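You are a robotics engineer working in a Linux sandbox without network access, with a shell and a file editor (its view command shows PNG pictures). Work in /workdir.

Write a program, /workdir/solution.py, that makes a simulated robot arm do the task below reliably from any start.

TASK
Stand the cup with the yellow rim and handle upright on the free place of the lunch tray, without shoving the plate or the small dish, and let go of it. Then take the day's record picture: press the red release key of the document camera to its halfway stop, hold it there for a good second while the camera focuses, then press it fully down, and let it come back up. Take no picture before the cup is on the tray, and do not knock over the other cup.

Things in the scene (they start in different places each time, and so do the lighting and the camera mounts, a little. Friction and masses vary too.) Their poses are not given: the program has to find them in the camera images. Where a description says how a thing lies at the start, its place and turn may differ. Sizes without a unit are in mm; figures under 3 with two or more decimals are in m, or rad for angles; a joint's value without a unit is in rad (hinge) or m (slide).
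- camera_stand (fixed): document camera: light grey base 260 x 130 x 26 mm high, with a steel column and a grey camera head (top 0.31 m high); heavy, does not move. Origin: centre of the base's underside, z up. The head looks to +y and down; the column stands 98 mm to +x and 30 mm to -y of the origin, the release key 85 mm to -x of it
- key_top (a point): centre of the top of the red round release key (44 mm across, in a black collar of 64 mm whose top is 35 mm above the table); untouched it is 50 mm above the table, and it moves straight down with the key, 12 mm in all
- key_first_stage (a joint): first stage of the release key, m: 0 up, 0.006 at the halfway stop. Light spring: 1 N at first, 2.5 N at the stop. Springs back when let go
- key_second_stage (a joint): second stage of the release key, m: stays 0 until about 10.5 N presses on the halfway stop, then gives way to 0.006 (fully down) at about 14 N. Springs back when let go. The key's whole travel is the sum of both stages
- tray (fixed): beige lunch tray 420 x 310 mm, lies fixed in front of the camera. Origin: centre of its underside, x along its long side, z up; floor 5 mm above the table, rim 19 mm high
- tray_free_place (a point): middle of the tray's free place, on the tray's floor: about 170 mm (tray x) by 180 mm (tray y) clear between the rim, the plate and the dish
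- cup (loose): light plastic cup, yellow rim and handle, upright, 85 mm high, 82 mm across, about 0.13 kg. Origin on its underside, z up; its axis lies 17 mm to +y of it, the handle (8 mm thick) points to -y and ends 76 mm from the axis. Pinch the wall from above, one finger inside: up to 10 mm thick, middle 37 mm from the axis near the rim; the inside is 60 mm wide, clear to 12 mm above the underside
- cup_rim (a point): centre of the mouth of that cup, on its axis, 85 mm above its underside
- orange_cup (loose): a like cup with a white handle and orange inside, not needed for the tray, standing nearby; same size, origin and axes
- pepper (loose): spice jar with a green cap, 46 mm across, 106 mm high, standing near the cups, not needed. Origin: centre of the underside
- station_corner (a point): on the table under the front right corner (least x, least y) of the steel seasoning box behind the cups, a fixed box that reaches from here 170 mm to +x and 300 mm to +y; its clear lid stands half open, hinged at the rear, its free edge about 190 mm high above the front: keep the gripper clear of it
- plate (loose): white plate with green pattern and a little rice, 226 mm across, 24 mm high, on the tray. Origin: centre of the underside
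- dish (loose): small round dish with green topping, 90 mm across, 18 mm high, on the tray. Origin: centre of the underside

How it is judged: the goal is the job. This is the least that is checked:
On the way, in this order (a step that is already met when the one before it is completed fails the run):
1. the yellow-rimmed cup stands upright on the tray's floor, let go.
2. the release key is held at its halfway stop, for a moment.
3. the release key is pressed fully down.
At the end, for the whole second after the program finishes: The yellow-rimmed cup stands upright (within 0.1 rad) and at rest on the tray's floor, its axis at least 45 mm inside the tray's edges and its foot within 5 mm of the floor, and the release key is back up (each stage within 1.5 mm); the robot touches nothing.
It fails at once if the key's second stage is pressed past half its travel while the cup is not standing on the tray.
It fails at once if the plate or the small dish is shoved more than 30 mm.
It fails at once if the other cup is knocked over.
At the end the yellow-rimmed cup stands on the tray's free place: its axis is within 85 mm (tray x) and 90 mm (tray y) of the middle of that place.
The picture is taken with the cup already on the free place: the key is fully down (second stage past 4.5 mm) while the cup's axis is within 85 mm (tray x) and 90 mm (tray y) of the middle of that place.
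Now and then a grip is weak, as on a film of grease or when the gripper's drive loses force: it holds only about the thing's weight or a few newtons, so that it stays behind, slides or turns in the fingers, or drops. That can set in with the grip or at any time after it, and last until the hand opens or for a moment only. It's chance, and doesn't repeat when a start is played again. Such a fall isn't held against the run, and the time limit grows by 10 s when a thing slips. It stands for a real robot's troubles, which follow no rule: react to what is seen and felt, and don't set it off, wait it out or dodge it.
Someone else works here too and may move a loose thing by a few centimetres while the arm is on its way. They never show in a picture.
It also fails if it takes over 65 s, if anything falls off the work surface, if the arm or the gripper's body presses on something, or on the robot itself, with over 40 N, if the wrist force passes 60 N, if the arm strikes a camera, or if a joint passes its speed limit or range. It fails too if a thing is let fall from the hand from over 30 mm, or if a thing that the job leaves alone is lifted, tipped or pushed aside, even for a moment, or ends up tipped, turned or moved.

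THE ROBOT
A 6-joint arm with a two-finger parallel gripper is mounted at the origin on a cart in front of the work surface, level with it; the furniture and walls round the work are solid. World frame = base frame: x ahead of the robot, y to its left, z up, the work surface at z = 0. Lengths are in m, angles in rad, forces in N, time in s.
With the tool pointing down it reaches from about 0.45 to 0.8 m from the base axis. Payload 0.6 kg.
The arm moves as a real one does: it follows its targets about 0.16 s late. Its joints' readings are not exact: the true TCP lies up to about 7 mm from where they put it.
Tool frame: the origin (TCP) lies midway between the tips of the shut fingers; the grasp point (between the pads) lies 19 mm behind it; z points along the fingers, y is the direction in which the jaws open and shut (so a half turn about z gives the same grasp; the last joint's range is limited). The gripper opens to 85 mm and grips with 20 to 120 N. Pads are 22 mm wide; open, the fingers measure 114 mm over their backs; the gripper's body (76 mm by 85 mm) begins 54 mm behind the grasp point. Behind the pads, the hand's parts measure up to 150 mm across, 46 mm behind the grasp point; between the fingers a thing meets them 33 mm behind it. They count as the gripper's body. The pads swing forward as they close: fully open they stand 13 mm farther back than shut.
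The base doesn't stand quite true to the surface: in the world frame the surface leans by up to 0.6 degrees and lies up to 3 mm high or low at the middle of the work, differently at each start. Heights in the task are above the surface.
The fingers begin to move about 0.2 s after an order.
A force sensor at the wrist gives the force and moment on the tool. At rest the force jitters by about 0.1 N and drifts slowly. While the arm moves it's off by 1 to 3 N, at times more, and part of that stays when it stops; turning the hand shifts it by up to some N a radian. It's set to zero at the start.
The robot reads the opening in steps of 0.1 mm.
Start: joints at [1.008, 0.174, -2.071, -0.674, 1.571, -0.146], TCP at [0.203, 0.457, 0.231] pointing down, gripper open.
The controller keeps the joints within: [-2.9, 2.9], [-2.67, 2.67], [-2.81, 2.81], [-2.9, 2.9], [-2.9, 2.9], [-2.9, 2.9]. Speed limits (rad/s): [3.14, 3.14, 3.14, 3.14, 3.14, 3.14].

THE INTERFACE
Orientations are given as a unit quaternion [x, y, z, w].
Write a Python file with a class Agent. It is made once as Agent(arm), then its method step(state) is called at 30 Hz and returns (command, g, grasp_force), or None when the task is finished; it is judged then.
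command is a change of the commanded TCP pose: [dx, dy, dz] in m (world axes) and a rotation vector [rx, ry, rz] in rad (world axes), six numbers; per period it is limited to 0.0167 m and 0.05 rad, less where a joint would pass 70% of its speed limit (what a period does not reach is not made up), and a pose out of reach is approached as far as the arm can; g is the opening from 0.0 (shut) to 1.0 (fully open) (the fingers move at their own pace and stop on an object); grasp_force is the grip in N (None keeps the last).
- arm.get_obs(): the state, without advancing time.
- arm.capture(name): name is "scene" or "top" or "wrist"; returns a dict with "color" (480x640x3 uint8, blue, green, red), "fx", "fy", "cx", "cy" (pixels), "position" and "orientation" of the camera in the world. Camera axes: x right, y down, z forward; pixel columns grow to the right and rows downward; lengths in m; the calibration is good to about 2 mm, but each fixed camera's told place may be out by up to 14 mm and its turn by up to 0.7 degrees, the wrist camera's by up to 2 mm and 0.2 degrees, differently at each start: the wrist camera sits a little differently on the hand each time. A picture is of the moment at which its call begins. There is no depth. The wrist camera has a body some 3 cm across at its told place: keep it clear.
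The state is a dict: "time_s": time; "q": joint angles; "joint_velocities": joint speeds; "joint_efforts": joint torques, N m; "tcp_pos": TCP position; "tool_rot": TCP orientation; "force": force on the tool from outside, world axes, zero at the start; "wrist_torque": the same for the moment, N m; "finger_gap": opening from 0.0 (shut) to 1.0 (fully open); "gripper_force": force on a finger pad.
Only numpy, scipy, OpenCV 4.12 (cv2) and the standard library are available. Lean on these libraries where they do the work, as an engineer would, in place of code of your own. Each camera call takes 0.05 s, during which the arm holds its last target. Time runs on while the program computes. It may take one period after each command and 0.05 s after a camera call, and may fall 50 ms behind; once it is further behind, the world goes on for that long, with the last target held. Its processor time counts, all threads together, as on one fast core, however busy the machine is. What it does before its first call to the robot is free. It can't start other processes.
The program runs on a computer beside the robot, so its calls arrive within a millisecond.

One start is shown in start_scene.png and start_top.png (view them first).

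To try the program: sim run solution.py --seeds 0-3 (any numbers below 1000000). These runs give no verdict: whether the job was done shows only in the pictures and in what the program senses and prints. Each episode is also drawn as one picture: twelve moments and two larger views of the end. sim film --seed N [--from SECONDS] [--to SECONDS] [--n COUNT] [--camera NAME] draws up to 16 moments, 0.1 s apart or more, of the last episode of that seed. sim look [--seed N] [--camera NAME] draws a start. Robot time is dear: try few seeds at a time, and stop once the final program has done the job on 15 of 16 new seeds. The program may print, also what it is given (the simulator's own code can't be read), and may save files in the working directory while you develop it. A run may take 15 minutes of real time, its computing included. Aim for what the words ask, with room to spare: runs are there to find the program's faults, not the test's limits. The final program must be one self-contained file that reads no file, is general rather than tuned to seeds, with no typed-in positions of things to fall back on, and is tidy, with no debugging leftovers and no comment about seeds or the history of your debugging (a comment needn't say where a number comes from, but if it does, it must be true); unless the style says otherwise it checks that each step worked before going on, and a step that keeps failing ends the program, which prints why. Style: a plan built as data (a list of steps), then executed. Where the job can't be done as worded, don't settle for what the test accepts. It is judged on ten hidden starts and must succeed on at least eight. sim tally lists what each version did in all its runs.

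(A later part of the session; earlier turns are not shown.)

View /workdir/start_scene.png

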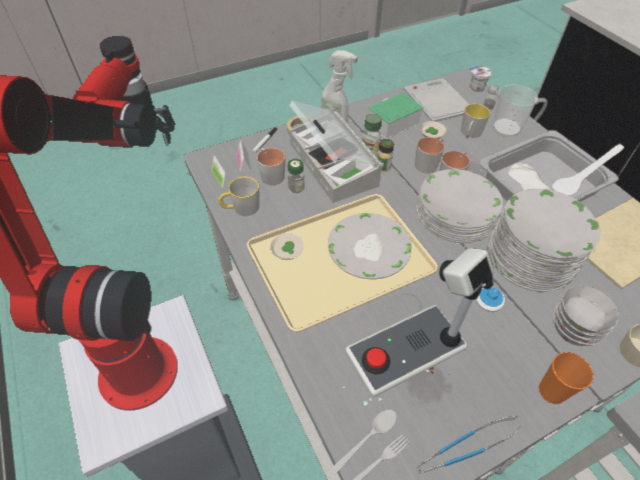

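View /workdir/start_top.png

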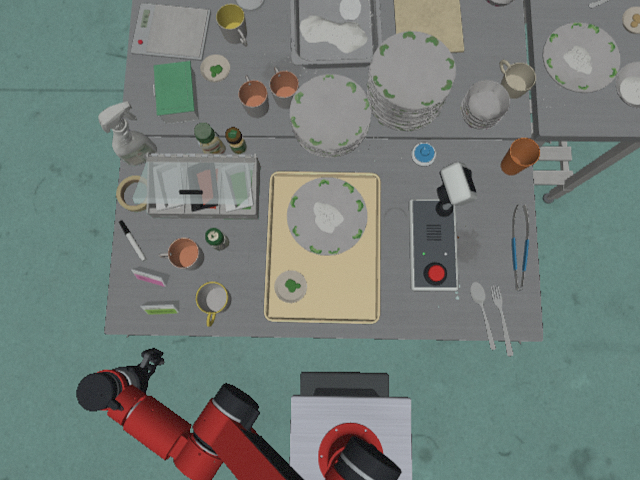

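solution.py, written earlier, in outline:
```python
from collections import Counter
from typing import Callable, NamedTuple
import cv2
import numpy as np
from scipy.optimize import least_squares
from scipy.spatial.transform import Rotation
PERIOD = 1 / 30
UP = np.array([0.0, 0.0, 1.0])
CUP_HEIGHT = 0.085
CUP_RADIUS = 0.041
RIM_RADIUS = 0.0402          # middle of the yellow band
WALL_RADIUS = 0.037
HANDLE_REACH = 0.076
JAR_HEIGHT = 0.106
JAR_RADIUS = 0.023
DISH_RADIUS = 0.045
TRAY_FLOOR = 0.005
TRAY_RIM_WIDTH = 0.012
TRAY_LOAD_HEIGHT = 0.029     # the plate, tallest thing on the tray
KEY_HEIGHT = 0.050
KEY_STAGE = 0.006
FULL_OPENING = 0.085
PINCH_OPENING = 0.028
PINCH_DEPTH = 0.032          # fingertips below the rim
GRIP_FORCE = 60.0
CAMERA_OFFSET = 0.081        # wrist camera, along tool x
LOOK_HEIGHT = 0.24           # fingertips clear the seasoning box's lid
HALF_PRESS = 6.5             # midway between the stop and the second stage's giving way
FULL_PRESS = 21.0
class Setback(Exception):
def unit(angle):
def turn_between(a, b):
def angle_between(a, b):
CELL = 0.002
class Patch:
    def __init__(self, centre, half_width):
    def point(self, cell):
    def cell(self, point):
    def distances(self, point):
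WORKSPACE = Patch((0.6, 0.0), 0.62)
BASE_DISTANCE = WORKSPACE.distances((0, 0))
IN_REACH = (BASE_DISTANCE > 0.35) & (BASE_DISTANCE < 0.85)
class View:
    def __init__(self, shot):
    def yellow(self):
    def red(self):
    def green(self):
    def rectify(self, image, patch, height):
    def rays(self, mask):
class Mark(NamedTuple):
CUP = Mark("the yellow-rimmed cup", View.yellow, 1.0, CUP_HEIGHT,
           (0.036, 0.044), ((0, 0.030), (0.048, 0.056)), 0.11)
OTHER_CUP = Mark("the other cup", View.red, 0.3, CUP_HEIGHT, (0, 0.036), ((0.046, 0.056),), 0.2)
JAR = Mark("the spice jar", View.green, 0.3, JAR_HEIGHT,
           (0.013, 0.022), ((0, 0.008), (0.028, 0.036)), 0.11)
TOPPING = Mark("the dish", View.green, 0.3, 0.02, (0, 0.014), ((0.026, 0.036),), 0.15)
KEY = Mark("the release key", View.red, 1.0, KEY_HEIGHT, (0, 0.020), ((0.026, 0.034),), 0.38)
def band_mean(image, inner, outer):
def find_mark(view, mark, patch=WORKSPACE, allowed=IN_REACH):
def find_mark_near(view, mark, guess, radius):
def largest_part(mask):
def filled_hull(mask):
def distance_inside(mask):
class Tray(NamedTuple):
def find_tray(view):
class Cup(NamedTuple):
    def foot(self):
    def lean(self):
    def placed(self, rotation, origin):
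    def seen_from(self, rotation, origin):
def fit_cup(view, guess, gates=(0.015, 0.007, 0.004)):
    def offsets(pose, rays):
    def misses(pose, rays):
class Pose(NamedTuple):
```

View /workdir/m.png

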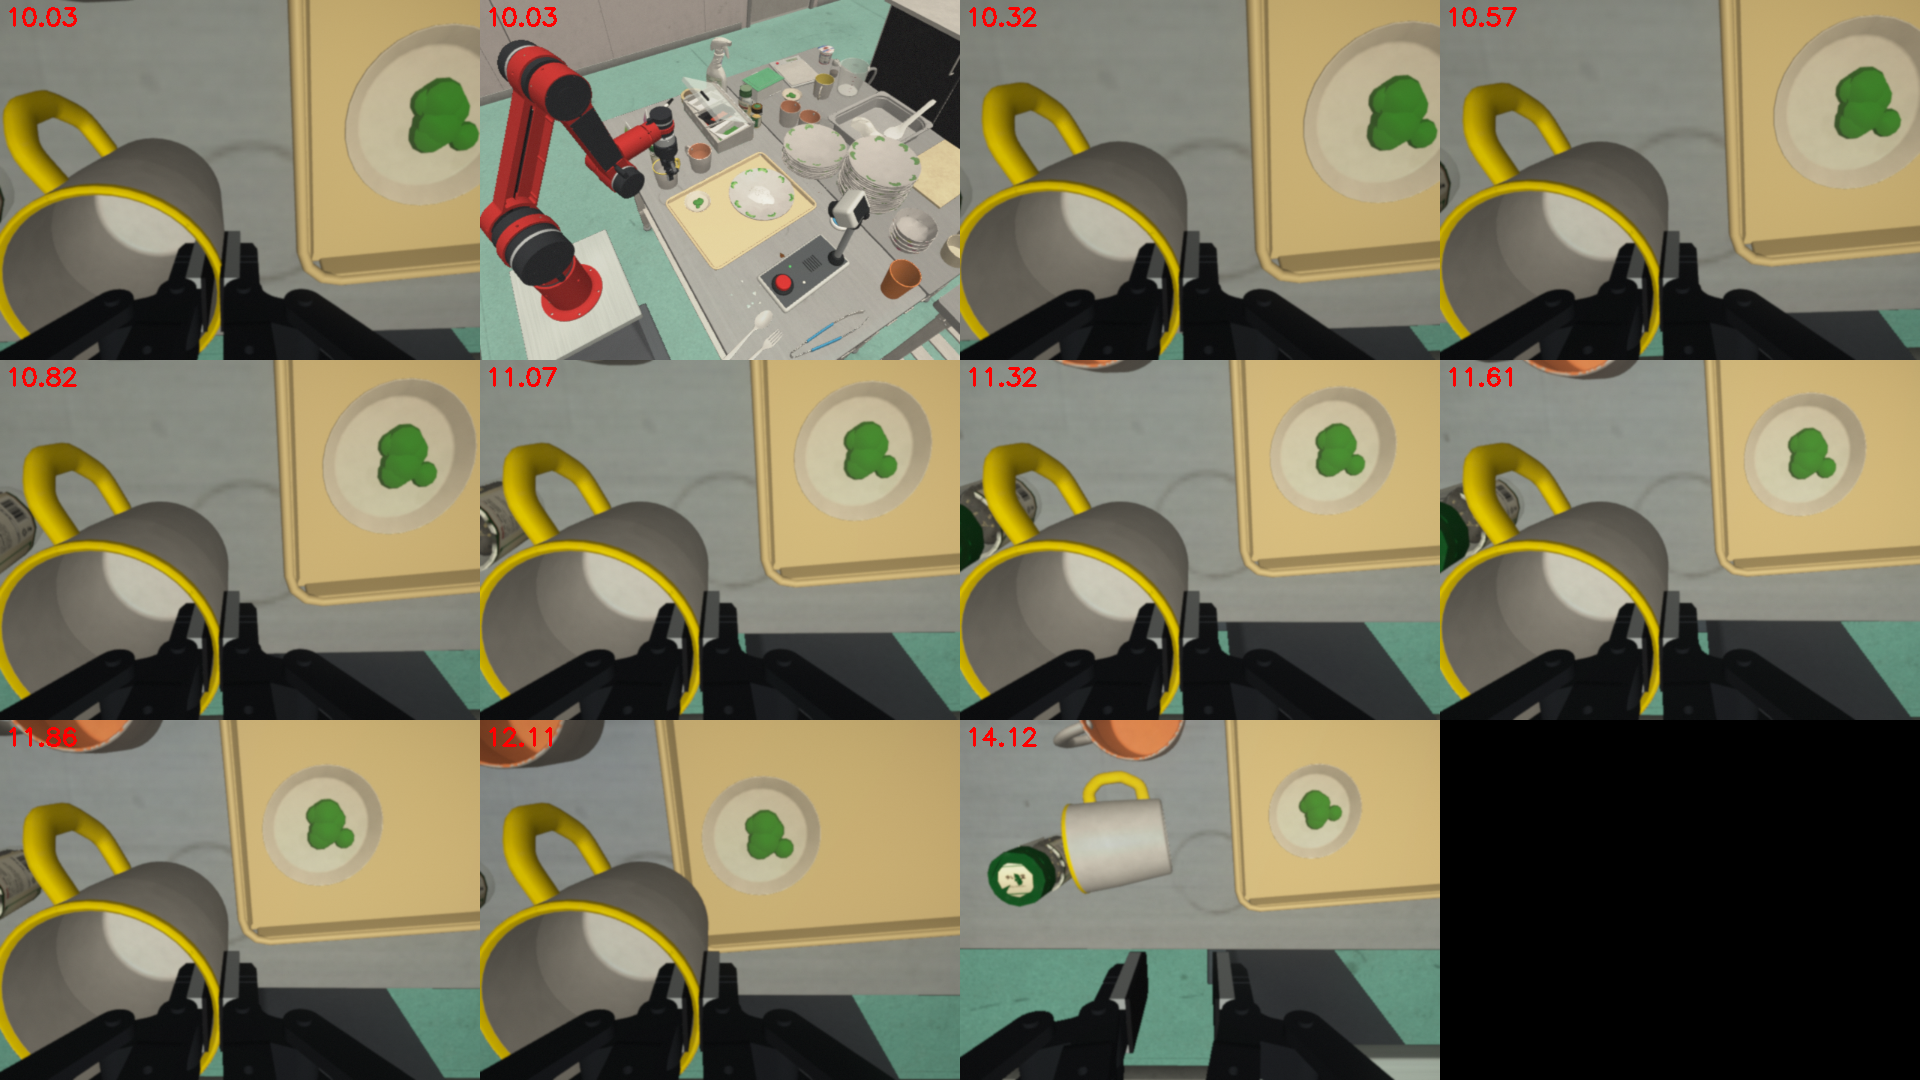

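```bash
cd /workdir; cat > dev/t4.py <<'E'
import sys; sys.path.insert(0,'.')
from solution import *; import pickle,time
np.set_printoptions(precision=4,suppress=True,linewidth=200)
ANG=np.linspace(0,2*np.pi,90,endpoint=False)
def fit2(view,guess,gates=(.012,.006,.005),dbg=None):
    yellow=view.yellow(); inv=np.linalg.inv(view.projection)
    pose=np.append(guess.rim,guess.axis[:2]/guess.axis[2])
    def misses(pose,rays):
        n=np.append(pose[3:],1); L=((pose[:3]-view.position)@n)/(rays@n)
        return np.linalg.norm(view.position+rays*L[:,None]-pose[:3],axis=1)-RIM_RADIUS
    for gate in gates:
        axis=np.append(pose[3:],1); axis/=np.linalg.norm(axis)
        sp=turn_between(UP,axis).apply(np.c_[np.cos(ANG),np.sin(ANG),0*ANG])
        rad=RIM_RADIUS+np.arange(-gate,gate,.00025)
        P=pose[:3]+sp[:,None]*rad[None,:,None]; px=(P-view.position)@view.projection.T; px=(px[...,:2]/px[...,2:]).astype(np.float32)
        prof=cv2.remap(yellow,px,None,cv2.INTER_LINEAR)>.5
        w=prof.sum(1)*.00025; runs=np.abs(np.diff(prof.astype(int),axis=1)).sum(1)
        ok=(runs==2)&~prof[:,0]&~prof[:,-1]&(w>.0012)&(w<.0055)
        if ok.sum()<25: return None
        mid=(prof[ok]*rad).sum(1)/prof[ok].sum(1)
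        rays=pose[:3]+sp[ok]*mid[:,None]-view.position
        r=least_squares(misses,pose,args=(rays,),loss='cauchy',f_scale=.0005,x_scale=[1,1,1,25,25],ftol=1e-4,max_nfev=20); pose=r.x
    return pose,ok.sum(),np.median(abs(r.fun))*1e3,np.median(w[ok])*1e3
for name in sys.argv[1:]:
    log,pics=pickle.load(open(f'dev/logs/{name}.pkl','rb'))
    for n,s,c in pics:
        if n!='wrist' or s['time_s']<5: continue
        v=View(c); tag=[l[0] for l in log if l[1]['time_s']==s['time_s']][0]
        if 'key' in tag: continue
        z=.085 if s['finger_gap']>.2 else s['tcp_pos'][2]+.028
        m=find_mark_near(v,CUP._replace(height=z),s['tcp_pos'],.1)
        if m is None: print('none'); continue
        t=time.process_time(); r=fit2(v,Cup(np.append(m,z),UP,UP)); t=time.process_time()-t
        Rt=Rotation.from_quat(s['tool_rot'])
        print(f"{s['time_s']:.1f} {tag}",r and (r[0],int(r[1]),round(float(r[2]),2),round(float(r[3]),1), Rt.inv().apply(r[0][:3]-s['tcp_pos']),Rt.inv().apply(np.append(r[0][3:],1))[:2]),round(t,3))
E
python3 dev/t4.py 15163268 15129844 | sed 's/array//g'
```

```text
6.3 line_up (([ 0.4353,  0.2962,  0.0833,  0.0347, -0.0028]), 85, 0.01, 3.3, ([-0.0115,  0.0083,  0.1579]), ([0.0348, 0.0027])) 0.009
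8.2 grip (([ 0.4355,  0.2959,  0.0845,  0.0149, -0.0177]), 77, 0.02, 3.3, ([-0.    , -0.0369,  0.0317]), ([ 0.0213, -0.027 ])) 0.007
8.9 grip (([ 0.4356,  0.2958,  0.0846,  0.0199, -0.0209]), 70, 0.07, 3.5, ([-0.0006, -0.0373,  0.0065]), ([ 0.0268, -0.0257])) 0.007
10.6 carry (([ 0.4368,  0.2963,  0.0852,  0.0453, -0.0019]), 56, 0.17, 3.8, ([ 0.001 , -0.0378, -0.0327]), ([ 0.0462, -0.0547])) 0.007
10.9 carry (([0.4363, 0.296 , 0.0854, 0.0483, 0.0017]), 56, 0.17, 3.8, ([ 0.001 , -0.0378, -0.0328]), ([ 0.0458, -0.0569])) 0.008
11.1 carry (([0.4342, 0.2956, 0.0995, 0.041 , 0.0082]), 56, 0.17, 3.8, ([ 0.0011, -0.0379, -0.0327]), ([ 0.0448, -0.0594])) 0.007
11.4 carry (([0.4323, 0.2962, 0.1254, 0.0317, 0.0164]), 60, 0.23, 3.8, ([ 0.0006, -0.0381, -0.0319]), ([ 0.0511, -0.068 ])) 0.008
11.6 carry (([ 0.4305,  0.2975,  0.1411, -0.006 , -0.0127]), 60, 0.12, 3.8, ([-0.0004, -0.0385, -0.0191]), ([ 0.0449, -0.0324])) 0.01
11.9 carry (([ 0.43  ,  0.2978,  0.1579, -0.016 , -0.016 ]), 61, 0.12, 3.8, ([-0.0004, -0.0385, -0.0191]), ([ 0.049 , -0.0298])) 0.008
12.1 carry (([ 0.4294,  0.2972,  0.1604, -0.0085, -0.0096]), 60, 0.12, 3.5, ([-0.0004, -0.0385, -0.0192]), ([ 0.0483, -0.0315])) 0.01
12.5 carry (([ 0.4308,  0.2946,  0.1813,  0.0053, -0.0024]), 60, 0.11, 3.8, ([-0.0004, -0.0386, -0.0189]), ([ 0.0474, -0.0283])) 0.01
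12.8 carry (([0.4401, 0.2676, 0.1815, 0.0085, 0.0039]), 61, 0.12, 3.8, ([-0.0003, -0.0385, -0.0192]), ([ 0.0461, -0.0315])) 0.009
13.1 carry (([0.4499, 0.2403, 0.1819, 0.0045, 0.0009]), 61, 0.11, 3.8, ([-0.0004, -0.0385, -0.0191]), ([ 0.0444, -0.0295])) 0.009
13.4 carry (([ 0.4551,  0.2258,  0.1793, -0.0002,  0.0001]), 63, 0.08, 3.8, ([-0.0004, -0.0385, -0.0189]), ([ 0.0414, -0.0279])) 0.012
13.6 carry (([ 0.4648,  0.1983,  0.1726, -0.0014, -0.0048]), 61, 0.12, 3.8, ([-0.0006, -0.0387, -0.0184]), ([ 0.0415, -0.0226])) 0.011
13.9 carry (([0.4777, 0.1604, 0.165 , 0.0021, 0.0037]), 61, 0.11, 3.8, ([-0.0004, -0.0385, -0.0191]), ([ 0.0417, -0.0312])) 0.009
14.1 carry (([ 0.4921,  0.1175,  0.1546,  0.003 , -0.0024]), 63, 0.08, 3.8, ([-0.0006, -0.0387, -0.0185]), ([ 0.043, -0.025])) 0.011
14.4 carry (([ 0.5075,  0.0729,  0.145 ,  0.0021, -0.0012]), 61, 0.12, 3.8, ([-0.0005, -0.0386, -0.0185]), ([ 0.0413, -0.0258])) 0.011
14.6 carry (([0.522 , 0.0309, 0.1368, 0.0048, 0.0069]), 61, 0.12, 3.8, ([-0.0003, -0.0384, -0.0193]), ([ 0.0427, -0.0343])) 0.009
14.9 carry (([ 0.5338, -0.0035,  0.1291,  0.0004,  0.0033]), 63, 0.12, 3.8, ([-0.0003, -0.0385, -0.019 ]), ([ 0.0396, -0.03  ])) 0.012
15.1 carry (([ 0.5416, -0.0259,  0.1239, -0.0027, -0.0058]), 61, 0.11, 3.8, ([-0.0006, -0.0387, -0.0185]), ([ 0.0384, -0.0208])) 0.011
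15.4 set_down (([ 0.545 , -0.0337,  0.1204, -0.0038, -0.0018]), 61, 0.12, 3.8, ([-0.0005, -0.0386, -0.0188]), ([ 0.0384, -0.0245])) 0.009
19.7 find_cup (([ 0.5472, -0.0372,  0.0874,  0.0179, -0.0245]), 82, 0.09, 3.3, ([-0.0039, -0.0323,  0.0944]), ([ 0.0662, -0.0069])) 0.007
20.9 line_up (([ 0.547 , -0.0369,  0.0868,  0.0271, -0.0177]), 86, 0.01, 3.3, ([-0.004 , -0.002 ,  0.1544]), ([0.0322, 0.0127])) 0.008
23.4 grip (([ 0.547 , -0.0366,  0.0876,  0.0052, -0.0243]), 80, 0.1, 3.5, ([-0.0002, -0.0373,  0.0311]), ([-0.0269, -0.0335])) 0.007
24.1 grip (([ 0.547 , -0.0367,  0.0876,  0.0054, -0.0275]), 77, 0.11, 3.5, ([ 0.0014, -0.0363,  0.0074]), ([-0.0243, -0.0322])) 0.008
25.8 carry (([ 0.5464, -0.0345,  0.0876,  0.0335, -0.0335]), 62, 0.13, 3.8, ([-0.0023, -0.0374, -0.0323]), ([-0.0034, -0.0562])) 0.008
26.1 carry (([ 0.5439, -0.0339,  0.0882,  0.0443, -0.0284]), 63, 0.14, 3.8, ([-0.0022, -0.0374, -0.0323]), ([-0.0045, -0.0633])) 0.008
26.3 carry (([ 0.5429, -0.0328,  0.1115,  0.019 , -0.0135]), 62, 0.13, 3.8, ([-0.0022, -0.0375, -0.0322]), ([-0.0069, -0.0618])) 0.009
26.8 set_down (([ 0.5454, -0.0333,  0.1217,  0.0044, -0.0078]), 62, 0.13, 3.8, ([-0.0023, -0.0375, -0.0322]), ([-0.005 , -0.0613])) 0.009
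none
6.2 line_up (([ 0.4022,  0.2378,  0.0805,  0.0364, -0.0093]), 86, 0.03, 2.8, ([-0.0061, -0.0008,  0.1596]), ([0.0367, 0.0091])) 0.008
7.7 grip (([ 0.4027,  0.2376,  0.0813,  0.0314, -0.007 ]), 76, 0.01, 3.3, ([-0.001 , -0.0366,  0.0308]), ([-0.0323,  0.0593])) 0.008
8.3 grip (([ 0.4029,  0.2375,  0.0815,  0.029 , -0.0057]), 73, 0.01, 3.3, ([ 0.0003, -0.0392,  0.0089]), ([-0.0351,  0.0582])) 0.008
10.0 carry (([0.4037, 0.2406, 0.0822, 0.0493, 0.039 ]), 51, 0.11, 3.5, ([-0.0021, -0.0388, -0.0292]), ([-0.0069,  0.0058])) 0.008
10.3 carry (([0.4044, 0.2408, 0.0841, 0.0888, 0.0987]), 53, 0.14, 3.5, ([-0.0005, -0.0395, -0.031 ]), ([ 0.0299, -0.0504])) 0.007
10.6 carry (([0.4015, 0.239 , 0.0963, 0.0936, 0.1058]), 55, 0.13, 3.8, ([-0.0007, -0.0396, -0.0306]), ([ 0.0333, -0.0606])) 0.008
10.8 carry (([0.401 , 0.2382, 0.1228, 0.0804, 0.0898]), 55, 0.19, 3.8, ([-0.0007, -0.0397, -0.0305]), ([ 0.0328, -0.059 ])) 0.007
11.1 carry (([0.3999, 0.2371, 0.1518, 0.0675, 0.076 ]), 55, 0.13, 3.8, ([-0.0006, -0.0396, -0.0307]), ([ 0.0328, -0.0608])) 0.007
11.3 carry (([0.4003, 0.2367, 0.1752, 0.0552, 0.0615]), 55, 0.14, 3.5, ([-0.0007, -0.0396, -0.0305]), ([ 0.0335, -0.0596])) 0.007
11.6 carry (([0.4026, 0.2331, 0.185 , 0.0487, 0.0567]), 55, 0.14, 3.8, ([-0.0007, -0.0397, -0.0306]), ([ 0.0338, -0.0612])) 0.007
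11.9 carry (([0.411 , 0.2025, 0.1852, 0.0476, 0.0546]), 55, 0.14, 3.5, ([-0.0006, -0.0396, -0.0306]), ([ 0.0318, -0.0596])) 0.007
12.1 carry (([0.4192, 0.1726, 0.1854, 0.0468, 0.0565]), 55, 0.15, 3.8, ([-0.0006, -0.0396, -0.0306]), ([ 0.0318, -0.0608])) 0.007
14.1 find_cup None 0.001
14.5 find_cup None 0.001
```

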